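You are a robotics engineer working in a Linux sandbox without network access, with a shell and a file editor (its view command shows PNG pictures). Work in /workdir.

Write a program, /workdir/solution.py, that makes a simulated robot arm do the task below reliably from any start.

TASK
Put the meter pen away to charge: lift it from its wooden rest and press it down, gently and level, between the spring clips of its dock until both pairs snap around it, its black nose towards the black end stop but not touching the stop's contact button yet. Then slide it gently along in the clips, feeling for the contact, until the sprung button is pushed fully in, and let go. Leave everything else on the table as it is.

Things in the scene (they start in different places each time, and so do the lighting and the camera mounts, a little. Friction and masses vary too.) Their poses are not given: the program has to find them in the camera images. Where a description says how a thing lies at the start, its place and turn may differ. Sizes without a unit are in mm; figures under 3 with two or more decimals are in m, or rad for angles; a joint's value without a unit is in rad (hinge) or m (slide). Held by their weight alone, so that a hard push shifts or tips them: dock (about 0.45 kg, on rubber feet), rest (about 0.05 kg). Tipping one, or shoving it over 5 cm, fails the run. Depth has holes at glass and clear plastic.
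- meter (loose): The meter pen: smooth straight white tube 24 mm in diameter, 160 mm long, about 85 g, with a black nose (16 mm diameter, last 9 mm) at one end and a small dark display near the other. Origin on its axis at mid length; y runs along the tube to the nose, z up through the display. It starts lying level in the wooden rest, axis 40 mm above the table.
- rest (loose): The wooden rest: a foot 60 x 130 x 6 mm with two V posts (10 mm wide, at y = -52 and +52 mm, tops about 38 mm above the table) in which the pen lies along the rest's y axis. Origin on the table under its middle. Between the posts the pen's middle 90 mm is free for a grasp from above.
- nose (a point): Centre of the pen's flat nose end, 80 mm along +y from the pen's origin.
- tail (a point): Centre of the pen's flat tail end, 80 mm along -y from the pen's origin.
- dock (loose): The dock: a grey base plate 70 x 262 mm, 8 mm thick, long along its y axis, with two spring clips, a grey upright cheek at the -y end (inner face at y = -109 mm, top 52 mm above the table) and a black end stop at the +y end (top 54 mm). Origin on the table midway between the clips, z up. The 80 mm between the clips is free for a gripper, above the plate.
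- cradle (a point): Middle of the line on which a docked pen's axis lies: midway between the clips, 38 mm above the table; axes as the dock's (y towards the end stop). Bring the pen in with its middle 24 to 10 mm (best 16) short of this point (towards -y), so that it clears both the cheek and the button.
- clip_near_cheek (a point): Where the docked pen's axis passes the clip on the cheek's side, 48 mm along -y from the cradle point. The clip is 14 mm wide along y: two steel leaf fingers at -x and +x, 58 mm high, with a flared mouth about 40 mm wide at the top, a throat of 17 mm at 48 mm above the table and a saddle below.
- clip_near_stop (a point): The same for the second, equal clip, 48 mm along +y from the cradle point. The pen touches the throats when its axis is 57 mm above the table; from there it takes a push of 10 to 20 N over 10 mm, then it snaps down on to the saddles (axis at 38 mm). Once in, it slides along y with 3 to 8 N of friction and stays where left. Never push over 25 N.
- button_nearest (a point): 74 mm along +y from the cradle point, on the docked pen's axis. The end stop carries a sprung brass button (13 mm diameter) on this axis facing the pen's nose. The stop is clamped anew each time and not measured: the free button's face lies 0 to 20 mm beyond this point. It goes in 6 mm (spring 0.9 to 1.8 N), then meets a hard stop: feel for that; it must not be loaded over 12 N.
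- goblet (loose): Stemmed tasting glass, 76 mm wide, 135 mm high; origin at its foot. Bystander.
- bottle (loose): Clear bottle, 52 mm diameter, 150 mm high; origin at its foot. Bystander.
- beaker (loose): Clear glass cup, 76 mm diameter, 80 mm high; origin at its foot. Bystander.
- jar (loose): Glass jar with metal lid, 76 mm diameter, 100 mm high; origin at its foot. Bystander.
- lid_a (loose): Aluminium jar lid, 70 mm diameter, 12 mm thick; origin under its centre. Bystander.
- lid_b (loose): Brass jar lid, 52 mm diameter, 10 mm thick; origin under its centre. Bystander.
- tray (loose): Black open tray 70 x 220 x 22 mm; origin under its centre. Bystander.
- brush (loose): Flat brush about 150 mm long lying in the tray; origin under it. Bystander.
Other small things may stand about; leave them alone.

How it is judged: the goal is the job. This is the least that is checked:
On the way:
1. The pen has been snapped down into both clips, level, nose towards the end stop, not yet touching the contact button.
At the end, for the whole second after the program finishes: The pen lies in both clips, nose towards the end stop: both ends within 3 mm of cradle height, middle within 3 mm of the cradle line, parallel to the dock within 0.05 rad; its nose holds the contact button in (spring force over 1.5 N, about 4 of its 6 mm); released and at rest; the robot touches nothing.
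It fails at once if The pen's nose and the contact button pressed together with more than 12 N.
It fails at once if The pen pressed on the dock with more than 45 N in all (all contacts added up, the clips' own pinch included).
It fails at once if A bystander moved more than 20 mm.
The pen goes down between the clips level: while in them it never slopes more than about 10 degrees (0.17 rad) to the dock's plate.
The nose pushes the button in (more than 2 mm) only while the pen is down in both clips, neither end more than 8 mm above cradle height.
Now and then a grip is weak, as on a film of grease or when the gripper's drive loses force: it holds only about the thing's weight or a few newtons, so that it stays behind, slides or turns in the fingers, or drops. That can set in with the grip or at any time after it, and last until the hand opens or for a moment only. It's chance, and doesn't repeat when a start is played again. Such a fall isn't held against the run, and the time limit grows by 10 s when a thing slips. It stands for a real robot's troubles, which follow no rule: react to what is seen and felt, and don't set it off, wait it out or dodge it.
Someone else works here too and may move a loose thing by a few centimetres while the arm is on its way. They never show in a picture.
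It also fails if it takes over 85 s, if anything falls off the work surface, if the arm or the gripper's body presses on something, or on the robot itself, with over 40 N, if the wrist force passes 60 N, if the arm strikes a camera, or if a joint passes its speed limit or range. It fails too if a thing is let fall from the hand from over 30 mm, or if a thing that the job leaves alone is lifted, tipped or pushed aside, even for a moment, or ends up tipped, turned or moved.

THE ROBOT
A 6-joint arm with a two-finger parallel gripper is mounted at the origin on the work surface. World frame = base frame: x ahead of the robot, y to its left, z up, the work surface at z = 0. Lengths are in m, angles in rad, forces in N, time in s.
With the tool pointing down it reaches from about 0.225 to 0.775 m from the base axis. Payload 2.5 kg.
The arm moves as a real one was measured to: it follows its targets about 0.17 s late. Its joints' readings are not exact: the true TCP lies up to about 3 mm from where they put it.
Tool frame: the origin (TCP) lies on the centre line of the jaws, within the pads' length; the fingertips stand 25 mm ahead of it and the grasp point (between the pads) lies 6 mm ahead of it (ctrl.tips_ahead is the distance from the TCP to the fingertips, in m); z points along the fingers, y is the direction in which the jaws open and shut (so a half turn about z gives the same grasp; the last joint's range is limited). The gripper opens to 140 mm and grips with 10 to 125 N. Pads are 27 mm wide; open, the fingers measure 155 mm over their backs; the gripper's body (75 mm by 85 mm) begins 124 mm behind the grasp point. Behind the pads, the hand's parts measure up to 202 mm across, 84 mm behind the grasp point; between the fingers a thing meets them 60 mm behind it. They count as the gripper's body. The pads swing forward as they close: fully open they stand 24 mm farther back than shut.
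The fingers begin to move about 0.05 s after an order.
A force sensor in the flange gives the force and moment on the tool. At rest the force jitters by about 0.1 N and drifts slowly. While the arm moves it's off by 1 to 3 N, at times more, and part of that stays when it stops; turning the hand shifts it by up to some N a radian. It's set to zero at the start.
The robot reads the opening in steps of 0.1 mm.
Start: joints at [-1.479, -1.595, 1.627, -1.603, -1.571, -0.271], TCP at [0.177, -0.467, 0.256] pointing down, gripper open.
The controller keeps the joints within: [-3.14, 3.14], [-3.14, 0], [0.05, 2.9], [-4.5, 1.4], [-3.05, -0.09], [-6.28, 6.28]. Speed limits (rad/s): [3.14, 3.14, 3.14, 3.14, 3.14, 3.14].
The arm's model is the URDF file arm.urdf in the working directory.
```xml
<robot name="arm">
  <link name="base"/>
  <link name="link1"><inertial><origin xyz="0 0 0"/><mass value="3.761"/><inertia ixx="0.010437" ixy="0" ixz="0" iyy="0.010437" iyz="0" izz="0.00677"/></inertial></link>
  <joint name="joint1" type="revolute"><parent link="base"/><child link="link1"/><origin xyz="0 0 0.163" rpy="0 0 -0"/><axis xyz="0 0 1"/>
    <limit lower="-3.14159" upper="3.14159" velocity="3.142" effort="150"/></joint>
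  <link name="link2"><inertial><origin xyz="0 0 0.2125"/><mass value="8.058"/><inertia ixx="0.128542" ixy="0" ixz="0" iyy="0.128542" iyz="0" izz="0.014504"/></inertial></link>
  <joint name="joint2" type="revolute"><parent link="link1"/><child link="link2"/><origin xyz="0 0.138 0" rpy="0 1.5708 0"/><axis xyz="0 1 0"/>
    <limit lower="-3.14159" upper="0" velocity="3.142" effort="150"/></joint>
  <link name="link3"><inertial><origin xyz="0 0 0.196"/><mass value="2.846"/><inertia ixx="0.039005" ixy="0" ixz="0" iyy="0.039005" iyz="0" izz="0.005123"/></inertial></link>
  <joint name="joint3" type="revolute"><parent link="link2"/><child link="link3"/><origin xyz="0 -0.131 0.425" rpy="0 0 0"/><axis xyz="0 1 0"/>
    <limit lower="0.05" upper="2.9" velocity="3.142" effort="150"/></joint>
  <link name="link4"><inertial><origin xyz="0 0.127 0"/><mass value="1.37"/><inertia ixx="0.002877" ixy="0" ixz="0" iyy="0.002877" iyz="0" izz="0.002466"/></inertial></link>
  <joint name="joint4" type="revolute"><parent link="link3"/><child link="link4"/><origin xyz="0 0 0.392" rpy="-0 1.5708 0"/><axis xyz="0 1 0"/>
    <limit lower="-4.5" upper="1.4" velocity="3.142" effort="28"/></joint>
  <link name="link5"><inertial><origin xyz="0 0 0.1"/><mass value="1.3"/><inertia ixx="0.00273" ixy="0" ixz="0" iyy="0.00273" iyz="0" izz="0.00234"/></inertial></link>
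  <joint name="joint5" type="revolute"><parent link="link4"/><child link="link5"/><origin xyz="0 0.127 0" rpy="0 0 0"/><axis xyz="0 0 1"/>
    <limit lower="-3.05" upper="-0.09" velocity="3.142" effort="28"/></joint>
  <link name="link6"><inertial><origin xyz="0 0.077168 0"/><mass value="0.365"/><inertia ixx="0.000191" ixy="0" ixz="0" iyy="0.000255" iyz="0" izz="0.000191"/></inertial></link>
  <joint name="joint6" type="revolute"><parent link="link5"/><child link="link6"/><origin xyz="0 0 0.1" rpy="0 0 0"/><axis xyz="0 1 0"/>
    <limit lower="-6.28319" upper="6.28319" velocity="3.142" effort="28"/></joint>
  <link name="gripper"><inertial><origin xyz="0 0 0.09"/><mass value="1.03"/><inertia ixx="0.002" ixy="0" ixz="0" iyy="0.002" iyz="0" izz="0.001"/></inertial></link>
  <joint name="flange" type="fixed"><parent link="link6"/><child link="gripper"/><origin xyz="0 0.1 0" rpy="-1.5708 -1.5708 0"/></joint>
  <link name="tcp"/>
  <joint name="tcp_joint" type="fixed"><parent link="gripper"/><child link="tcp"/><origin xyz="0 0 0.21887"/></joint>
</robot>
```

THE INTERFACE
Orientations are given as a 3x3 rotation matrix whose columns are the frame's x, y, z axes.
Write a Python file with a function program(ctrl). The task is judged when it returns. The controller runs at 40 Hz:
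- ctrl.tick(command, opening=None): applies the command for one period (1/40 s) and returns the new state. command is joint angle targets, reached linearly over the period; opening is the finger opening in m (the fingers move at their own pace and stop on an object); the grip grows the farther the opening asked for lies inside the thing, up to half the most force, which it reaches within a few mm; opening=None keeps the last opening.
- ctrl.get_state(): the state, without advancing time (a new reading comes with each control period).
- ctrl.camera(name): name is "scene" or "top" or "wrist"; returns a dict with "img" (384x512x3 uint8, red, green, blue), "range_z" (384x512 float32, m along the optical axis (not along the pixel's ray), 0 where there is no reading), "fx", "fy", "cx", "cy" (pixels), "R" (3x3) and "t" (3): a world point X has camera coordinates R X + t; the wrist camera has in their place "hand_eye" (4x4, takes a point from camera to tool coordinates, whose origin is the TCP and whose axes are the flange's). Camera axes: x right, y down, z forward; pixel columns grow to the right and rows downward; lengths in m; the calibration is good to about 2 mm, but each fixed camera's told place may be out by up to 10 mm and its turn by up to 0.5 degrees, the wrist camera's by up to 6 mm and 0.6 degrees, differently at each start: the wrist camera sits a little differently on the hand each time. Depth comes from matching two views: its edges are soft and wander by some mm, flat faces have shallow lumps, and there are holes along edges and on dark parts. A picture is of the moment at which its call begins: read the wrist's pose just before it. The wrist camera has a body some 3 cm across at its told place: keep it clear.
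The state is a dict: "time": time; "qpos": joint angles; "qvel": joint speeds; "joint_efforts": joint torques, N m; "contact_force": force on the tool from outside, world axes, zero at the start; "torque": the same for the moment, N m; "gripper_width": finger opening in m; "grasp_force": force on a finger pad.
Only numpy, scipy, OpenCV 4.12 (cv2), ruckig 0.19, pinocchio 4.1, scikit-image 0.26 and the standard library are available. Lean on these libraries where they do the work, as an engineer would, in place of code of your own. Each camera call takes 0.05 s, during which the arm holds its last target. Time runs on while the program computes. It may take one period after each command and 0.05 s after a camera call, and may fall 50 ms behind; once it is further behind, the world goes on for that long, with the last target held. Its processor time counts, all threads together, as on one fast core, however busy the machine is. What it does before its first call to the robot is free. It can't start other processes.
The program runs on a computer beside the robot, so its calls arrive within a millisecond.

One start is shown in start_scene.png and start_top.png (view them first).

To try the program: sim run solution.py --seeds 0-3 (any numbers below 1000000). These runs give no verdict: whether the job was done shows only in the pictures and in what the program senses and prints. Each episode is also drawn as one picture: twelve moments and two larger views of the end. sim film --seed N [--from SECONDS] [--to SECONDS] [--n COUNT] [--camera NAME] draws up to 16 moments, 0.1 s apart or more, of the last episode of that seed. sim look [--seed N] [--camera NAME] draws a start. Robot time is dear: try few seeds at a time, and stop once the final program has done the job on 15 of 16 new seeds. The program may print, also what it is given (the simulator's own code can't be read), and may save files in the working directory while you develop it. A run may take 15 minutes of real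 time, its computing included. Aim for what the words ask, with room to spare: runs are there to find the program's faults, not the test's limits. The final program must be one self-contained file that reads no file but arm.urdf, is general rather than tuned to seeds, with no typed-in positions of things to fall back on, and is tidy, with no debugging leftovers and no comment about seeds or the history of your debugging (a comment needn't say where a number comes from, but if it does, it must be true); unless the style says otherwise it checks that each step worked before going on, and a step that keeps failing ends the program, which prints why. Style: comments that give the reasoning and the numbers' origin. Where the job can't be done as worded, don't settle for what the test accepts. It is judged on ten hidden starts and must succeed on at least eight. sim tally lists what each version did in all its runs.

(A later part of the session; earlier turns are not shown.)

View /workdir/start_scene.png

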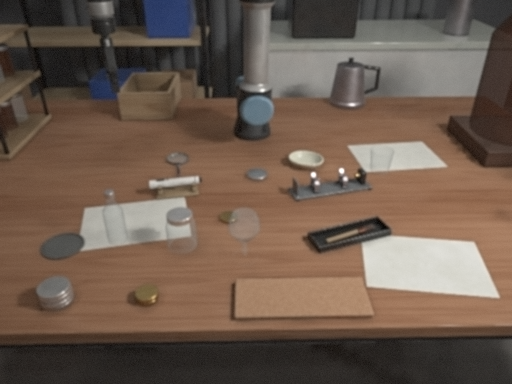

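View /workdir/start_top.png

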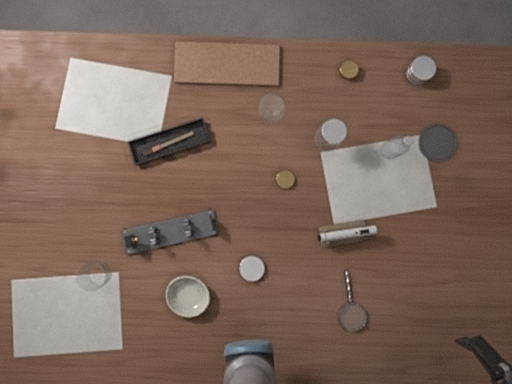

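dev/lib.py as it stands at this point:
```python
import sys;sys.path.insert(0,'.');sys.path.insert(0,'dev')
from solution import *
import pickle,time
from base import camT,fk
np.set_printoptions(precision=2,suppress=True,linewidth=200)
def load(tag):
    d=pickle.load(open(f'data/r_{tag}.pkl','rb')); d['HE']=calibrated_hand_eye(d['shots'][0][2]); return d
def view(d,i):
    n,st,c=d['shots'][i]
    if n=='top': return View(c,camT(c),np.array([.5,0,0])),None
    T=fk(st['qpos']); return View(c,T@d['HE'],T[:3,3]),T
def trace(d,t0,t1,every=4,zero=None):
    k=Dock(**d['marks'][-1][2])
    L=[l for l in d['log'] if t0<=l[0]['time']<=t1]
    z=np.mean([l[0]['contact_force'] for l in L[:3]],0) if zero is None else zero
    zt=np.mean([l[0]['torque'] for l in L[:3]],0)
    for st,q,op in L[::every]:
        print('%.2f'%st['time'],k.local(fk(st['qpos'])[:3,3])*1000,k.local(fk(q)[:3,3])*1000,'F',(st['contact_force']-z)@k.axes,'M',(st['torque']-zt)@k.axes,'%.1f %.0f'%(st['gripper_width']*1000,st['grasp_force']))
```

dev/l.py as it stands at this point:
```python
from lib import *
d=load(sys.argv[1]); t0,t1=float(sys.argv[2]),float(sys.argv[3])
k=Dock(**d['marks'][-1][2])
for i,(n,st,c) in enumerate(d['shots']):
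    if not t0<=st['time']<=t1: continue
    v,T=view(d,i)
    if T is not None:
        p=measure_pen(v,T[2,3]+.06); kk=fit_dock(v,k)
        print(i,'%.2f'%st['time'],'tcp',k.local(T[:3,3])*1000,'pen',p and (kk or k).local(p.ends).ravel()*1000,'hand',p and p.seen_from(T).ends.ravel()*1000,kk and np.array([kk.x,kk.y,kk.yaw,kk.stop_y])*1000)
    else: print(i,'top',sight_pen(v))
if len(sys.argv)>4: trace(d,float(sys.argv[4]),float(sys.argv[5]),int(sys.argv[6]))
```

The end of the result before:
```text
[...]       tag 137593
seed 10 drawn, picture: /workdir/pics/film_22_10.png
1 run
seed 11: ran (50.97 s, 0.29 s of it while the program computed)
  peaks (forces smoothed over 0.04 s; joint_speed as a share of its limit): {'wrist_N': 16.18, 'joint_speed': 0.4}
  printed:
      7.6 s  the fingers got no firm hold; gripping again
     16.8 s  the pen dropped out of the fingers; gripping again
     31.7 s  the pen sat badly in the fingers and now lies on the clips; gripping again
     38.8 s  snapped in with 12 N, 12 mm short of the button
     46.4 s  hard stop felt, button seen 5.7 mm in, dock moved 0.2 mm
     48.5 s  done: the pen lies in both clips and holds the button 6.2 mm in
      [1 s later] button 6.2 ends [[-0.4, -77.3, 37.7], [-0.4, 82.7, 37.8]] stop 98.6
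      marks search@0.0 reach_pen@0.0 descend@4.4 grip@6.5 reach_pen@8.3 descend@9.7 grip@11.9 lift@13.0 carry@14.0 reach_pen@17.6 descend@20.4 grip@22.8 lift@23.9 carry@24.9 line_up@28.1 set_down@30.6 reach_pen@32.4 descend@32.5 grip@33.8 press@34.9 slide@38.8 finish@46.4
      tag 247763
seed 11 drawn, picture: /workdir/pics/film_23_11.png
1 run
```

```bash
cd /workdir; cat > dev/g.py <<'E'
from lib import *
d=load(sys.argv[1])
for a,b in zip(sys.argv[2::2],sys.argv[3::2]):
    print([(round(l[0]['time'],2),round(l[2]*1000,1),round(l[0]['gripper_width']*1000,1),round(l[0]['grasp_force'])) for l in d['log'] if float(a)<l[0]['time']<float(b)][::2])
E
python3 dev/g.py 253706 7.2 7.9 15.4 18.3; python3 dev/g.py 247763 7.0 7.7; python3 dev/l.py 137593 12 30; python3 dev/l.py 253706 6 25;  sim film --seed 10 --from 12 --to 23 --camera wrist
```

```text
[(7.21, np.float64(35.4), 38.6, 0), (7.26, np.float64(32.5), 35.7, 0), (7.31, np.float64(29.5), 32.7, 0), (7.36, np.float64(26.6), 29.8, 0), (7.41, np.float64(23.7), 26.9, 0), (7.46, np.float64(20.8), 24.0, 1), (7.51, np.float64(17.8), 22.2, 35), (7.56, np.float64(14.9), 21.1, 61), (7.61, np.float64(12.0), 21.1, 61), (7.66, np.float64(12.0), 21.1, 61), (7.71, np.float64(12.0), 21.1, 61), (7.76, np.float64(12.0), 21.9, 41), (7.81, np.float64(12.0), 22.4, 31), (7.86, np.float64(23.8), 22.4, 30)]
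[(15.41, np.float64(29.5), 32.7, 0), (15.46, np.float64(26.6), 29.8, 0), (15.51, np.float64(23.7), 26.9, 0), (15.56, np.float64(20.8), 24.0, 0), (15.61, np.float64(17.8), 22.2, 35), (15.66, np.float64(14.9), 21.0, 61), (15.71, np.float64(12.0), 21.0, 61), (15.76, np.float64(12.0), 21.0, 61), (15.81, np.float64(12.0), 21.0, 61), (15.86, np.float64(12.0), 21.0, 61), (15.91, np.float64(12.0), 21.0, 61), (15.96, np.float64(12.0), 21.0, 61), (16.01, np.float64(12.0), 21.0, 61), (16.06, np.float64(12.0), 21.0, 61), (16.11, np.float64(12.0), 21.0, 61), (16.16, np.float64(12.0), 21.0, 61), (16.21, np.float64(12.0), 21.0, 61), (16.26, np.float64(12.0), 21.0, 61), (16.31, np.float64(12.0), 21.0, 61), (16.36, np.float64(12.0), 21.0, 61), (16.41, np.float64(12.0), 21.0, 61), (16.46, np.float64(12.0), 21.0, 61), (16.51, np.float64(12.0), 21.0, 61), (16.56, np.float64(12.0), 21.0, 61), (16.61, np.float64(12.0), 21.0, 61), (16.66, np.float64(12.0), 21.0, 61), (16.71, np.float64(12.0), 21.0, 61), (16.76, np.float64(12.0), 21.0, 61), (16.81, np.float64(12.0), 21.0, 61), (16.86, np.float64(12.0), 21.0, 61), (16.91, np.float64(12.0), 22.9, 21), (17.07, np.float64(12.0), 23.1, 16), (17.12, np.float64(12.0), 23.1, 16), (17.17, np.float64(12.0), 23.1, 16), (17.22, np.float64(12.0), 23.1, 16), (17.27, np.float64(12.0), 23.1, 16), (17.32, np.float64(12.0), 23.1, 16), (17.37, np.float64(12.0), 23.1, 16), (17.42, np.float64(12.0), 23.1, 16), (17.47, np.float64(12.0), 23.1, 16), (17.52, np.float64(12.0), 23.1, 16), (17.57, np.float64(12.0), 23.1, 16), (17.62, np.float64(12.0), 23.1, 16), (17.67, np.float64(12.0), 23.1, 16), (17.72, np.float64(12.0), 23.1, 16), (17.77, np.float64(12.0), 23.1, 16), (17.82, np.float64(12.0), 23.1, 16), (17.87, np.float64(12.0), 23.1, 16), (17.92, np.float64(12.0), 23.1, 16), (17.97, np.float64(12.0), 23.1, 16), (18.02, np.float64(12.0), 23.1, 16), (18.07, np.float64(12.0), 23.1, 16), (18.12, np.float64(12.0), 23.1, 16), (18.17, np.float64(12.0), 23.1, 16), (18.22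, np.float64(24.6), 23.1, 16), (18.27, np.float64(27.6), 24.1, 0)]
[(7.02, np.float64(36.8), 40.0, 0), (7.07, np.float64(33.9), 37.1, 0), (7.12, np.float64(31.0), 34.2, 0), (7.17, np.float64(28.1), 31.3, 0), (7.22, np.float64(25.2), 28.4, 0), (7.27, np.float64(22.2), 25.4, 0), (7.32, np.float64(19.3), 23.0, 17), (7.37, np.float64(16.4), 21.3, 52), (7.42, np.float64(13.5), 21.0, 61), (7.47, np.float64(12.0), 21.0, 61), (7.52, np.float64(12.0), 21.0, 61), (7.57, np.float64(12.0), 22.4, 31), (7.62, np.float64(12.0), 23.0, 20), (7.67, np.float64(23.0), 23.0, 18)]
7 12.61 tcp [ -0.   -12.13 104.9 ] pen [ -2.71 -82.47 141.36   2.01  53.68  57.46] hand [-70.72  -0.04 -36.47  65.51  -0.44  47.45] [ 500.82  214.97 1341.49  106.14]
8 13.71 tcp [ -0.   -12.02 132.4 ] pen [ -2.62 -82.   169.04   2.07  54.04  84.95] hand [-70.72  -0.13 -36.63  65.41  -0.44  47.45] [ 500.64  214.64 1340.48  106.49]
9 13.78 tcp [  0.01 -12.02 132.44] pen [ -2.94 -82.02 169.01   1.87  53.98  84.87] hand [-70.6   -0.15 -36.56  65.5   -0.59  47.56] [ 500.83  214.75 1342.38  106.43]
10 top None
11 21.86 tcp [  20.51 -394.64   47.08] pen [  14.08 -474.19   39.46   26.68 -314.69   39.33] hand [-73.7    0.31 -31.57  66.65  -0.6   45.25] None
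12 23.21 tcp [  20.52 -394.64   99.95] pen [  13.76 -473.92   39.29   26.63 -314.43   39.35] hand [-98.9   -0.05  15.1   41.54  -0.69  91.75] None
13 25.18 tcp [  20.43 -391.17  120.  ] pen [  13.73 -474.89   39.33   26.86 -315.43   39.4 ] hand [-84.07   0.05  80.58  75.93   0.33  80.67] None
14 26.13 tcp [  20.53 -392.19  100.05] pen [  13.45 -474.78   39.35   27.1  -315.36   39.43] hand [-82.92  -0.27  60.67  77.08   0.25  60.67] None
15 28.26 tcp [  20.52 -392.08   45.4 ] pen [  13.58 -475.3    39.34   27.04 -315.87   39.5 ] hand [-83.51   0.18   6.02  76.48  -0.01   5.94] None
5 6.68 tcp [-134.52 -416.95   45.27] pen [-199.68 -468.08   39.37  -73.28 -369.98   39.27] hand [-78.79   0.55  26.2   76.26   0.34 -13.28] None
6 8.53 tcp [-134.54 -416.95   45.22] pen [-200.08 -467.68   39.36  -73.53 -369.77   39.39] hand [-78.86  -0.    26.18  76.16   0.04 -13.43] None
7 9.91 tcp [-134.53 -416.94   99.96] pen [-200.06 -468.01   39.26  -73.95 -369.54   39.37] hand [-65.47   0.27  79.36  89.52  -0.4   39.68] None
8 11.71 tcp [-134.71 -416.98  120.  ] pen [-201.57 -468.27   39.29  -74.93 -370.48   39.6 ] hand [-84.27  -0.71  80.71  75.73   0.13  80.4 ] None
9 12.66 tcp [-135.97 -417.61  100.05] pen [-201.43 -468.76   39.31  -75.29 -370.33   39.45] hand [-83.19   0.47  60.58  76.81  -0.33  60.75] None
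10 14.78 tcp [-135.99 -417.69   45.39] pen [-201.5  -468.44   39.45  -74.93 -370.55   39.28] hand [-82.86  -0.29   5.87  77.14   0.4    6.19] None
11 16.91 tcp [-135.94 -417.75   57.55] pen [-201.64 -468.42   51.29  -75.11 -370.49   51.5 ] hand [-82.97  -0.47   6.18  77.03   0.16   6.12] None
12 18.87 tcp [-135.9  -417.79   45.8 ] pen [-201.39 -468.65   39.28  -75.15 -370.35   39.48] hand [-82.93  -0.18   6.44  77.07  -0.03   6.39] None
13 20.24 tcp [-135.91 -417.79   99.95] pen [-201.59 -468.11   39.23  -75.06 -370.19   39.5 ] hand [-82.8   -0.73  60.65  77.2   -0.1   60.52] None
14 22.37 tcp [-135.96 -417.33   45.39] pen [-201.29 -468.67   39.42  -75.1  -370.31   39.45] hand [-83.1    0.62   5.83  76.9    0.06   6.07] None
15 24.49 tcp [-135.91 -417.38   57.53] pen [-201.76 -467.91   51.22  -75.03 -370.24   51.26] hand [-83.02  -0.34   6.17  76.98  -0.02   6.4 ] None
picture: /workdir/pics/part_2_10.png
```

View /workdir/pics/part_2_10.png

```bash
cd /workdir; cat solution.py
```

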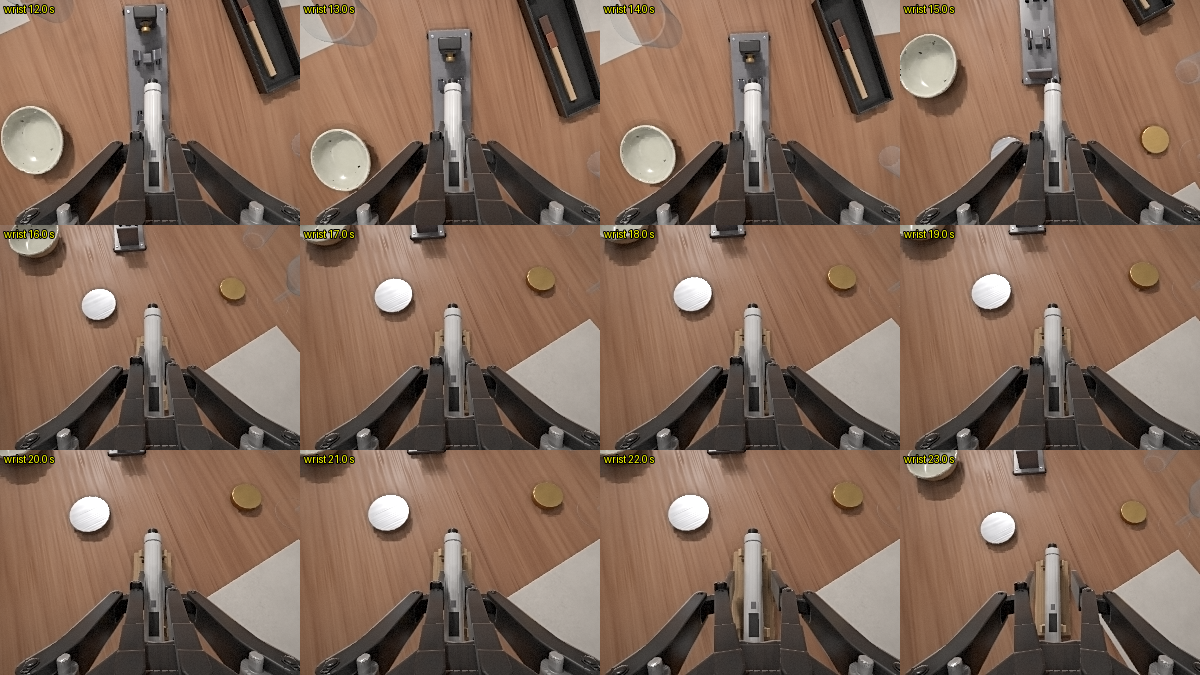

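```text
"""Put the meter pen into its charging dock.

The top camera only says roughly where to go. All fine positions come from the wrist camera, which
sees the held pen and the dock in the same picture, so that the errors of its mount and of the
arm's joint readings cancel. The saddles and the button's hard stop are found by force.

The job is a loop of "look where the pen is, grip it, take it as far as it will go". A pen that
slips or drops is thus simply found and gripped again, from whatever state it is in.

Units are m, rad, N and s. Sizes are from the task's description unless marked as measured.
"""
from dataclasses import dataclass

import cv2
import numpy as np
import pinocchio as pin
from ruckig import InputParameter, Ruckig, Trajectory
from scipy import ndimage
from scipy.optimize import least_squares
from scipy.spatial.transform import Rotation
from scipy.special import expit
from skimage.measure import LineModelND, ransac

DT = 1 / 40
UP = np.array([0.0, 0.0, 1.0])

# Pen
PEN_RADIUS = 0.012
PEN_HALF = 0.080
SHOULDER = 0.071          # from the middle to where the white tube ends and the 9 mm nose begins

# Dock, in its own frame
PLATE_HALF_WIDTH = 0.035
PLATE_TOP = 0.008
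PLATE_ENDS = (-0.125, 0.137)   # 262 mm long; where the origin lies on it was measured in pictures
CLIP_Y = 0.048
SEAT_Z = 0.038            # pen axis on the saddles
THROAT_Z = 0.057          # pen axis on first touching the throats
ENTRY_Y = -0.015          # pen middle on the way in: allowed are -24 to -10 mm
BUTTON_TRAVEL = 0.006
BUTTON_AHEAD = 0.0221     # from the end stop's middle to the free button's face (measured)

# Hand
PAD_HALF = 0.0135
GRASP_AHEAD = 0.006       # grasp point ahead of the TCP
OPEN = 0.050              # 13 mm spare on each side of the pen, yet narrow beside the glassware
SHUT = 0.012              # far enough inside the pen for the full grip
EMPTY = 0.017             # the gripped pen reads about 21 mm (measured), an empty hand reads SHUT
FIRM = 40.0               # the full grip reads 61 N (measured)
HAND_Y_MAX = 0.0255       # clips begin 41 mm from the cradle point: less half a pad, less 2 mm
GRIP_OFFSET = 0.003       # towards the nose: nearer to midway between the clips when pressing, and
                          # the longest slide (35 mm) still ends within HAND_Y_MAX
MAX_PITCH = 0.5           # how far the hand may lean to level a pen that has turned in the fingers

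# Heights of the TCP
TRAVEL_Z = 0.200          # fingertips 25 mm above the tallest bystander
LOOK_Z = 0.120            # the whole pen shows between the fingers
CLEAR_Z = 0.100           # fingertips 17 mm above the dock's highest parts
CARRY_Z = 0.105           # pen's underside 29 mm above the clips: room to sag, yet a short fall

# Touch. The gains are speeds per N of force error. With the arm's measured stiffness (18 N/mm
# upright, about 6 N/mm sideways) they close the error in 0.5 s, well behind its 0.17 s lag.
UPRIGHT_GAIN = 0.00012
SIDEWAYS_GAIN = 0.00035
PRESS_LIMIT = 23.0        # the snap takes up to 20 N; 25 N must never be passed
# Left to its own weight the dock would slide along with the pen. Pressing down through the pen
# holds it: each newton adds about 0.5 N to the feet's grip but only 0.3 N to the pen's drag
# (both measured). The second figure is for a dock that has slid in spite of the first.
HOLD_DOWN = (12.0, 17.0)

ATTEMPTS = 6


class Failure(Exception):
    """The job cannot go on."""


class Retry(Exception):
    """A step went wrong in a way that gripping the pen afresh can mend."""


def wrap(angle):
    return (angle + np.pi) % (2 * np.pi) - np.pi


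def heading(yaw):
    return np.array([np.cos(yaw), np.sin(yaw), 0.0])


def tool_rotation(yaw, pitch):
    """Tool pointing down, its x axis (the camera's side) along `yaw` and dipping by `pitch`."""
    return Rotation.from_euler("ZYX", [yaw, pitch, np.pi]).as_matrix()


@dataclass
class Pen:
    centre: np.ndarray
    axis: np.ndarray      # unit vector towards the nose

    @property
    def yaw(self):
        return np.arctan2(self.axis[1], self.axis[0])

    @property
    def pitch(self):
        return -np.arcsin(self.axis[2])

    @property
    def nose(self):
        return self.centre + PEN_HALF * self.axis

    @property
    def ends(self):
        return np.array([self.centre - PEN_HALF * self.axis, self.nose])

    def seen_from(self, frame):
        """The same pen in the coordinates of a 4x4 frame."""
        return Pen((self.centre - frame[:3, 3]) @ frame[:3, :3], self.axis @ frame[:3, :3])

    def gap_to(self, other):
        """The larger of the distances between the two pens' like ends."""
        return np.linalg.norm(self.ends - other.ends, axis=1).max()


@dataclass
class Dock:
    x: float
    y: float
    yaw: float            # of the direction towards the end stop
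    stop_y: float = np.nan   # the end stop's middle, in the dock's frame

    @property
    def axes(self):
        along = heading(self.yaw)
        return np.column_stack([np.cross(along, UP), along, UP])

    def local(self, points):
        return (points - [self.x, self.y, 0.0]) @ self.axes

    def world(self, x, y, z):
        return self.axes @ [x, y, z] + [self.x, self.y, 0.0]


# ---------------------------------------------------------------------------------------------
# Motion and touch

class Arm:
    """Cartesian control of a pose (x, y, z, yaw, pitch), and a force reading that can be zeroed."""

    def __init__(self, ctrl):
        self.ctrl = ctrl
        self.model = pin.buildModelFromUrdf("arm.urdf")
        self.data = self.model.createData()
        self.tcp = self.model.getFrameId("tcp")
        self.state = ctrl.get_state()
        self.q = np.array(self.state["qpos"])
        frame = self.frame()
        self.pose = np.array([*frame[:3, 3], np.arctan2(frame[1, 0], frame[0, 0]), 0.0])
        self.opening = None
        self.zero = np.zeros(3)
        self.recent = [np.array(self.state["contact_force"])]

    def frame(self):
        """The tool's frame by the latest joint readings."""
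        pin.framesForwardKinematics(self.model, self.data, np.array(self.state["qpos"]))
        return self.data.oMf[self.tcp].homogeneous.copy()

    def position(self):
        return self.frame()[:3, 3]

    def solve(self, pose):
        """Joint angles for a pose: Newton steps from the last target keep the arm's posture."""
        goal = pin.SE3(tool_rotation(*pose[3:]), np.array(pose[:3]))
        q = self.q.copy()
        for _ in range(30):
            jacobian = pin.computeFrameJacobian(self.model, self.data, q, self.tcp, pin.LOCAL)
            pin.framesForwardKinematics(self.model, self.data, q)
            error = pin.log6(self.data.oMf[self.tcp].actInv(goal)).vector
            if np.abs(error).max() < 1e-6:
                if np.all((q > self.model.lowerPositionLimit) & (q < self.model.upperPositionLimit)):
                    return q
                break
            q += np.linalg.lstsq(jacobian, error, rcond=1e-4)[0]
        raise Failure(f"the pose {np.round(pose, 3)} is out of reach")

    def tick(self, pose=None):
        if pose is not None:
            self.q = self.solve(pose)
            self.pose = np.array(pose)
        self.state = self.ctrl.tick(self.q, self.opening)
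        self.recent = self.recent[-7:] + [np.array(self.state["contact_force"])]

    def step(self, velocity):
        """One period at a linear velocity."""
        self.tick(self.pose + np.append(velocity, [0.0, 0.0]) * DT)

    def wait(self, seconds):
        for _ in range(round(seconds / DT)):
            self.tick()

    def settle(self):
        """The arm follows 0.17 s late; twice that brings it to rest."""
        self.wait(0.35)

    def tare(self):
        """Zero the force, at rest and touching nothing: turning the hand shifts it by over 10 N."""
        self.wait(8 * DT)
        self.zero = np.mean(self.recent, axis=0)

    def force(self, periods=2):
        return np.mean(self.recent[-periods:], axis=0) - self.zero

    def move(self, position, yaw=None, pitch=None, speed=0.25, watch=None):
        """Move in a straight line and come to rest; `watch` is called after every period."""
        start = self.pose.copy()
        goal = np.array([*position, start[3] if yaw is None else yaw,
                         start[4] if pitch is None else pitch])
        change = goal - start
        # Ruckig times the path's fraction; 1.5 rad/s is half of the joints' speed limit.
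        rate = 1 / max(np.linalg.norm(change[:3]) / speed, np.abs(change[3:]).max() / 1.5, 0.05)
        request = InputParameter(1)
        request.current_position, request.target_position = [0.0], [1.0]
        request.max_velocity = [rate]
        request.max_acceleration = [4 * rate]
        request.max_jerk = [30 * rate]
        timing = Trajectory(1)
        Ruckig(1).calculate(request, timing)
        for t in np.arange(DT, timing.duration + DT, DT):
            self.tick(start + change * timing.at_time(min(t, timing.duration))[0][0])
            if watch:
                watch()
        self.settle()

    def rise_to(self, z, **options):
        if z > self.pose[2] + 0.001:
            self.move([*self.pose[:2], z], **options)

    def stay(self):
        """Take the target back to where the arm is, so that its lag does not push on further."""
        self.tick([*self.position(), *self.pose[3:]])

    def set_opening(self, opening, rate=0.06):
        """Move the fingers gently, so that they neither knock the pen nor flick it on opening."""
        width = self.state["gripper_width"]
        for self.opening in np.linspace(width, opening, 2 + int(abs(opening - width) / rate / DT)):
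            self.tick()
        self.wait(0.2)

    def holds_something(self):
        return self.state["gripper_width"] > EMPTY

    def holds_firmly(self):
        return self.holds_something() and self.state["grasp_force"] > FIRM


# ---------------------------------------------------------------------------------------------
# Vision

def back_project(shot):
    """Camera coordinates of every pixel."""
    rows, cols = np.indices(shot["range_z"].shape)
    rays = np.stack([(cols - shot["cx"]) / shot["fx"], (rows - shot["cy"]) / shot["fy"],
                     np.ones(rows.shape)], axis=-1)
    return rays * shot["range_z"][..., None]


def transform(frame, points):
    return points @ frame[:3, :3].T + frame[:3, 3]


def calibrated_hand_eye(shot):
    """Correct the wrist camera's told place with the wide-open finger pads, which it sees.

    Their inner faces lie evenly about the tool's axis and their near edges half a pad ahead of it.
    """
    hand_eye = np.array(shot["hand_eye"])
    points = transform(hand_eye, back_project(shot)[shot["range_z"] > 0])
    x, y, z = points.T
    band = (z > -0.045) & (z < -0.015) & (np.abs(x) < 0.03)   # clear of the tips and the linkage
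    pads = [points[band & (np.abs(y - side * 0.070) < 0.015)] for side in (-1, 1)]
    if min(map(len, pads)) < 100:
        raise Failure("the wrist camera does not see the finger pads")
    hand_eye[0, 3] -= np.mean([np.percentile(pad[:, 0], 97) for pad in pads]) - PAD_HALF
    hand_eye[1, 3] -= np.mean([np.median(pad[:, 1]) for pad in pads])
    return hand_eye


class View:
    """A picture with the world position of each pixel, levelled so that the table is at z = 0.

    Levelling removes the camera's errors of tilt and height. It turns the points about `pivot`,
    the place where the calibration is best.
    """

    def __init__(self, shot, camera, pivot):
        self.shot = shot
        self.valid = shot["range_z"] > 0
        self.rgb = shot["img"].astype(np.float32)
        self.grey = self.rgb.mean(axis=2)
        in_camera = back_project(shot)

        sample = transform(camera, in_camera[::4, ::4][self.valid[::4, ::4]]) - pivot
        sample = sample[(np.abs(sample[:, 2] + pivot[2]) < 0.03)
                        & (np.hypot(sample[:, 0], sample[:, 1]) < 0.45)]
        if len(sample) < 500:
            raise Failure("a camera does not see the table")
        design = np.column_stack([sample[:, :2], np.ones(len(sample))])
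        plane = np.array([0.0, 0.0, np.median(sample[:, 2])])
        for band in (0.008, 0.005, 0.003, 0.003):
            near = np.abs(design @ plane - sample[:, 2]) < band
            plane = np.linalg.lstsq(design[near], sample[near, 2], rcond=None)[0]
        level = np.eye(4)
        level[:3, :3] = Rotation.from_rotvec([-plane[1], plane[0], 0.0]).as_matrix()
        level[:3, 3] = [pivot[0], pivot[1], -plane[2]] - level[:3, :3] @ pivot

        self.camera = level @ camera
        self.points = transform(self.camera, in_camera)
        self.height = self.points[..., 2]
        table = self.valid & (np.abs(self.height) < 0.003)
        self.table_brightness = np.median(self.rgb[table][::16].max(axis=1))

    def sample(self, points):
        """For world points: the brightness there, and how far behind them the seen surface lies
        (nan where there is no depth)."""
        x, y, z = transform(np.linalg.inv(self.camera), points).T
        pixels = [y / z * self.shot["fy"] + self.shot["cy"], x / z * self.shot["fx"] + self.shot["cx"]]
        grey = ndimage.map_coordinates(self.grey, pixels, order=1, mode="nearest")
        depth = ndimage.map_coordinates(self.shot["range_z"], pixels, order=0)
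        return grey, np.where(depth > 0, depth - z, np.nan)

    def white(self, top):
        """Pixels that may be the pen: bright, colourless, above the lids (12 mm), below `top`."""
        low, high = self.rgb.min(axis=2), self.rgb.max(axis=2)
        return (self.valid & (low > 0.75 * self.table_brightness) & (low > 0.78 * high)
                & (self.height > 0.015) & (self.height < top))


def along_and_off(points, origin, axis):
    """Each point's coordinate along a line, and its distance from it."""
    along = (points - origin) @ axis
    return along, np.linalg.norm(points - origin - np.outer(along, axis), axis=1)


def white_streaks(view, white, shortest):
    """Yield (middle, direction, length) of each long, thin white thing, the largest first."""
    labels, _ = ndimage.label(ndimage.binary_dilation(white, iterations=2))
    sizes = np.bincount(labels[white], minlength=1)
    for label in np.argsort(-sizes)[:12]:
        if sizes[label] < 100:
            break
        points = view.points[white & (labels == label)]
        points = points[::len(points) // 400 + 1]
        _, inliers = ransac(points, LineModelND, 2, 1.5 * PEN_RADIUS, max_trials=30, rng=0)
        if inliers is None or inliers.mean() < 0.55:
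            continue
        middle = points[inliers].mean(axis=0)
        direction = np.linalg.svd(points[inliers] - middle, full_matrices=False)[2][0]
        first, last = np.percentile((points[inliers] - middle) @ direction, [0.5, 99.5])
        if shortest < last - first < 2.3 * PEN_HALF:
            yield middle + direction * (first + last) / 2, direction, last - first


def sight_pen(view):
< truncated lines 364-721 >
...=0.1)   # or the fingers would pass for obstacles
                continue

            position, yaw, pitch = self.plan_grip(pen, view)
            ahead, aside, _ = (position - arm.position()) @ arm.frame()[:3, :3]
            turned = max(abs(yaw - arm.pose[3]), abs(pitch - arm.pose[4])) < 0.15
            above = position - (clear - position[2]) / np.cos(pitch) * tool_rotation(yaw, pitch)[:, 2]
            if turned and abs(aside) < 0.005 and abs(ahead) < 0.03 and arm.pose[2] < clear + 0.003:
                if before is not None and pen.gap_to(before) < 0.004:   # it is not rolling
                    self.descend(position, yaw, pitch)
                    _, now = self.look()
                    if now is not None and now.gap_to(pen) < 0.004:
                        return now
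            elif turned and np.hypot(ahead, aside) < 0.04:
                arm.rise_to(clear, speed=0.1)
                arm.move(above, yaw, pitch, speed=0.15)
            else:
                self.go_over([*above[:2], max(LOOK_Z, clear)], yaw, pitch)
        raise Retry("the pen does not lie still for the fingers")

    def descend(self, position, yaw, pitch):
        """Lower the open fingers beside the pen, giving up if they meet anything."""
        arm = self.arm
        start = arm.pose.copy()

        def feel():
            if np.linalg.norm(arm.force()) > 6.0:   # twice the sensor's error in motion
                arm.stay()
                arm.move(start[:3], speed=0.1)
                raise Retry("the fingers met something beside the pen")

        arm.tare()
        arm.move(position, yaw, pitch, speed=0.05, watch=feel)

    def grip(self):
        self.arm.tare()   # the last moment at which the hand is sure to touch nothing
        self.arm.set_opening(SHUT)
        if not self.arm.holds_firmly():
            raise Retry("the fingers got no firm hold")

    # Carrying

    def check_held(self):
        if not self.arm.holds_something():
            self.arm.stay()
            raise Retry("the pen dropped out of the fingers")

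    def lift(self, pen):
        """Raise the pen 12 mm, from where it can still be put back, and see that it came along."""
        arm = self.arm
        start = arm.position()
        arm.move(start + 0.012 * UP, speed=0.06)
        self.check_held()
        _, lifted = self.look()
        expected = Pen(pen.centre + 0.012 * UP, pen.axis)
        if lifted is None or lifted.gap_to(expected) > 0.004 or not arm.holds_firmly():
            risen = 0.012 if lifted is None else np.min((lifted.ends - pen.ends)[:, 2])
            arm.move(arm.pose[:3] - np.clip(risen, 0.0, 0.012) * UP, speed=0.03)
            raise Retry("the grip gave way on lifting")

    def pose_for(self, pen, goal):
        """Tool pose (position, yaw, pitch) that takes the held pen to `goal`, however it is held."""
        yaw = self.hand_yaw(self.arm.pose[3] + wrap(goal.yaw - pen.yaw))
        pitch = np.clip(self.arm.pose[4] + goal.pitch - pen.pitch, -MAX_PITCH, MAX_PITCH)
        return goal.centre - tool_rotation(yaw, pitch) @ pen.seen_from(self.arm.frame()).centre, yaw, pitch

    def over_clips(self, z):
        """The pen level above its place of entry."""
        return Pen(self.dock.world(0.0, ENTRY_Y, z), heading(self.dock.yaw))

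    def carry(self, position, yaw, pitch):
        """Take the pen to above a tool pose, as low as the things on the way allow."""
        arm = self.arm
        height = TRAVEL_Z if self.passes_tall_thing(position, yaw) else CARRY_Z
        arm.rise_to(height, speed=0.15, watch=self.check_held)
        arm.move([*position[:2], height], yaw, pitch, watch=self.check_held)
        if height > CARRY_Z:
            arm.move([*position[:2], CARRY_Z], speed=0.15, watch=self.check_held)

    def line_up(self):
        """Hold the pen level in the clips' mouths, 7 mm short of touching the throats."""
        arm = self.arm
        for _ in range(8):
            view, pen = self.look()
            self.check_held()
            if pen is None:
                continue
            if not self.update_dock(view):
                # A dock that has been moved may show only in part: follow what does show.
                score, dock = match_dock_near(view, self.dock)
                if score < 0.35:   # half hidden by the hand, it scores about 0.5
                    raise Retry("the dock is not below the hand")
                self.dock = dock
                self.carry(*self.pose_for(pen, self.over_clips(CARRY_Z)))
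                continue

            goal = self.over_clips(THROAT_Z + 0.007)
            error = pen.ends - goal.ends
            aside, askew = np.linalg.norm(error[:, :2], axis=1).max(), abs(pen.pitch) > 0.05
            if aside < 0.0012 and np.abs(error[:, 2]).max() < 0.002:
                return pen
            if aside > 0.004 or askew:   # stay above the mouths, which leave only 8 mm a side
                goal = self.over_clips(0.085)
                arm.rise_to(arm.pose[2] + 0.085 - pen.ends[:, 2].min(), speed=0.1, watch=self.check_held)
                _, pen = self.look()
                if pen is None:
                    continue
            position, yaw, pitch = self.pose_for(pen, goal)
            if abs(pitch) == MAX_PITCH or abs(self.dock.local(position)[1]) > HAND_Y_MAX:
                raise Retry("the pen has shifted too far in the fingers")
            arm.move(position, yaw, pitch, speed=0.08, watch=self.check_held)
        raise Retry("the pen cannot be lined up with the clips")

    def set_down(self, distance):
        """Lower the pen until something carries it, by `distance` at most."""
        arm = self.arm
        lowest = arm.pose[2] - distance
        while arm.pose[2] > lowest and arm.force()[2] < 2.0:
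            arm.step(-0.008 * UP)
        arm.stay()
        arm.wait(0.2)

    def put_back(self, place, grip_pose):
        """Return the pen to where it was picked up, so that the hand never opens in the air."""
        arm = self.arm
        _, pen = self.look()
        position, yaw, pitch = (grip_pose[:3], *grip_pose[3:]) if pen is None else self.pose_for(pen, place)
        self.carry(position, yaw, pitch)
        arm.move(position + 0.025 * UP, speed=0.08)
        arm.tare()
        self.set_down(0.027)

    def bring_to_dock(self, pen):
        """From the grip to just above the throats. Whenever it gives up, the pen has been laid down."""
        arm = self.arm
        grip_pose, over_dock = arm.pose.copy(), self.pose_for(pen, self.over_clips(CARRY_Z))
        self.lift(pen)
        self.carry(*over_dock)
        try:
            lined_up = self.line_up()
        except Retry:
            if arm.holds_something():
                self.put_back(pen, grip_pose)
                self.dock = sight_dock(self.top_view()) or self.dock
            raise
        arm.tare()
        # The press and the slide need a firm, upright hand, mid-pen, with the pen well on the pads.
        ahead, _, down = lined_up.seen_from(arm.frame()).centre
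        square = abs(arm.pose[4]) < 0.06 and abs(ahead + GRIP_OFFSET) < 0.003 and -0.004 < down < 0.014
        if not (square and arm.holds_firmly()):
            self.set_down(lined_up.centre[2] - THROAT_Z)
            raise Retry("the pen sat badly in the fingers and now lies on the clips")
        return lined_up

    # Docking

    def sideways(self):
        """Velocity that yields to side force, so that the clips centre the pen and the dock stays."""
        across = self.dock.axes[:, 0]
        force = self.arm.force() @ across
        return across * np.clip(SIDEWAYS_GAIN * (force - np.clip(force, -0.5, 0.5)), -0.002, 0.002)

    def press_down(self, pen):
        """Push the level pen through the throats and return the peak force.

        The force rises to 10 N or more, vanishes at the snap, and returns on the saddles.
        """
        arm = self.arm
        to_axis = pen.centre[2] - arm.position()[2]
        peak, snapped = 0.0, False
        while True:
            push, aim = arm.force()[2], arm.pose[2] + to_axis
            peak = max(peak, push)
            resisted = peak > 7.0
            snapped = snapped or (resisted and push < 1.5)
            blocked = push > (5.0 if aim > THROAT_Z + 0.002 else PRESS_LIMIT)
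            slipping = aim < (SEAT_Z - 0.004 if resisted else THROAT_Z - 0.008) or not arm.holds_firmly()
            if (snapped and push > 3.0) or blocked or slipping:
                return peak
            # At 7 mm/s the arm's lag would add 20 N on the saddles, so creep the last 2 mm.
            arm.step(self.sideways() - (0.007 if aim > SEAT_Z + 0.002 else 0.002) * UP)

    def press_raised_end(self, pen):
        """Turn a pen that is in one clip down into the other, and return the peak force."""
        arm = self.arm
        if self.button_depth(pen) > -0.002:
            raise Failure("the pen is caught in one clip, too near the button to be pressed down")
        goal = Pen(np.array([*pen.centre[:2], SEAT_Z]), heading(pen.yaw))
        position, yaw, pitch = self.pose_for(pen, goal)
        peak = 0.0
        for pose in np.linspace(arm.pose, [*position, yaw, pitch], round(3.0 / DT)):
            arm.tick(pose)
            peak = max(peak, arm.force()[2])
            if peak > PRESS_LIMIT - 3.0:
                break
        arm.settle()
        return peak

    def press(self, pen):
        """Snap the pen into both clips and see that it is down."""
        arm = self.arm
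        start = arm.pose[2]
        peak = self.press_raised_end(pen) if self.in_one_clip(pen) else self.press_down(pen)
        arm.stay()
        arm.wait(0.2)
        try:
            pen = self.look_at_both()
            if not self.seated(pen):
                raise Retry(f"the pen did not snap in (pushed with {peak:.0f} N)")
        except Retry:
            # Half-spread clips would throw the pen out if it were simply let go.
            while arm.force()[2] > 2.0 and arm.pose[2] < start:
                arm.step(0.005 * UP)
            raise
        gap = -1000 * self.button_depth(pen)
        self.say(f"snapped in with {peak:.0f} N, {gap:.0f} mm short of the button")
        return pen

    def push_along(self, pen, hold_down):
        """Slide the pen towards the stop until it resists, or must have arrived. True if it resisted."""
        arm = self.arm
        along = heading(self.dock.yaw)
        start, first_depth = arm.position(), self.button_depth(pen)
        room = HAND_Y_MAX - self.dock.local(start)[1]

        def step(speed):
            # The saddles do not give: if the hand sinks, the fingers are slipping.
            if arm.position()[2] < start[2] - 0.0025 or not arm.holds_firmly():
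                arm.stay()
                raise Retry("the grip gave way on sliding")
            sink = np.clip(UPRIGHT_GAIN * (hold_down - arm.force()[2]), -0.002, 0.002)
            arm.step(speed * along + self.sideways() - sink * UP)

        for _ in range(round(3.0 / DT)):
            if arm.force(4)[2] > 0.9 * hold_down:
                break
            step(0.0)

        places, drags = [], []
        while True:
            gone, drag = (arm.position() - start) @ along, -arm.force(3) @ along
            depth = first_depth + gone
            # Compare with the drag 0.5 to 2 mm earlier, which friction and the spring's slow rise
            # hardly change. The first touch of the button adds 0.9 N at once, so only past it does
            # a small rise mean the hard stop. Before there is a history, stay under its 12 N.
            earlier = [d for p, d in zip(places, drags) if p > 0.001 and 0.0005 < gone - p < 0.002]
            limit = np.median(earlier) + (1.3 if depth > 0.0035 else 3.5) if len(earlier) > 3 else 10.5
            places.append(gone)
            drags.append(drag)
            if drag > limit or depth > BUTTON_TRAVEL + 0.0015 or gone > room:
                break
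            # 2 mm/s at the hard stop overshoots by 2 N in the arm's lag; slow down 5 mm before it.
            step(0.006 if first_depth + (arm.pose[:3] - start) @ along < 0.001 else 0.002)
        arm.tick([*(arm.pose[:3] - 0.0003 * along), *arm.pose[3:]])   # take back the lag's overshoot
        arm.wait(0.2)
        return drag > limit

    def slide(self, pen):
        """Push the button fully in. The camera confirms it, as a sliding dock or grip can feel alike."""
        hold_down = HOLD_DOWN[0]
        for _ in range(3):
            dock, held = self.dock, pen.seen_from(self.arm.frame())
            felt = self.push_along(pen, hold_down)
            pen = self.look_at_both()
            depth = self.button_depth(pen)
            dock_moved = np.hypot(self.dock.x - dock.x, self.dock.y - dock.y)
            self.say(f"hard stop {'felt' if felt else 'not felt'}, button seen {1000 * depth:.1f} mm in, "
                     f"dock moved {1000 * dock_moved:.1f} mm")
            if depth > BUTTON_TRAVEL - 0.001:   # the reading is good to about 0.7 mm (measured)
                return
            if pen.seen_from(self.arm.frame()).gap_to(held) > 0.0025:
                raise Retry("the fingers slipped along the pen")
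            if dock_moved > 0.0015:
                if hold_down == HOLD_DOWN[1]:
                    raise Failure("the dock slides away before the button is in")
                hold_down = HOLD_DOWN[1]
        raise Retry("the button does not go in")

    def finish(self):
        """Let go, draw the hand up and see that the pen has stayed."""
        self.arm.set_opening(OPEN)
        self.arm.rise_to(CLEAR_Z, speed=0.1)
        pen = self.look_at_both()
        depth = self.button_depth(pen)
        if not self.seated(pen) or depth < BUTTON_TRAVEL - 0.0014:
            raise Retry(f"the pen is not home (button {1000 * depth:.1f} mm in)")
        self.say(f"done: the pen lies in both clips and holds the button {1000 * depth:.1f} mm in")

    def attempt(self, guess):
        """Grip the pen wherever it is and do what remains to be done."""
        pen = self.reach_pen(guess)
        self.grip()
        caught = pen.ends[:, 2].min() < THROAT_Z - 0.010   # lifting it would lift the dock too
        placed = abs(self.dock.local(pen.centre)[1] - ENTRY_Y) < 0.004
        if not (self.in_dock(pen) and (caught or placed)):
            pen = self.bring_to_dock(pen)
        if not self.seated(pen):
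            pen = self.press(pen)
        self.slide(pen)
        self.finish()

    def run(self):
        self.arm.opening = OPEN
        guess = self.search()
        for _ in range(ATTEMPTS):
            try:
                return self.attempt(guess)
            except Retry as trouble:
                self.say(f"{trouble}; gripping again")
                self.arm.set_opening(OPEN)
                guess = None
        raise Failure(f"{ATTEMPTS} attempts failed")


def program(ctrl):
    cv2.setNumThreads(1)
    try:
        Job(ctrl).run()
    except Failure as reason:
        print(f"Stopped: {reason}.")
```

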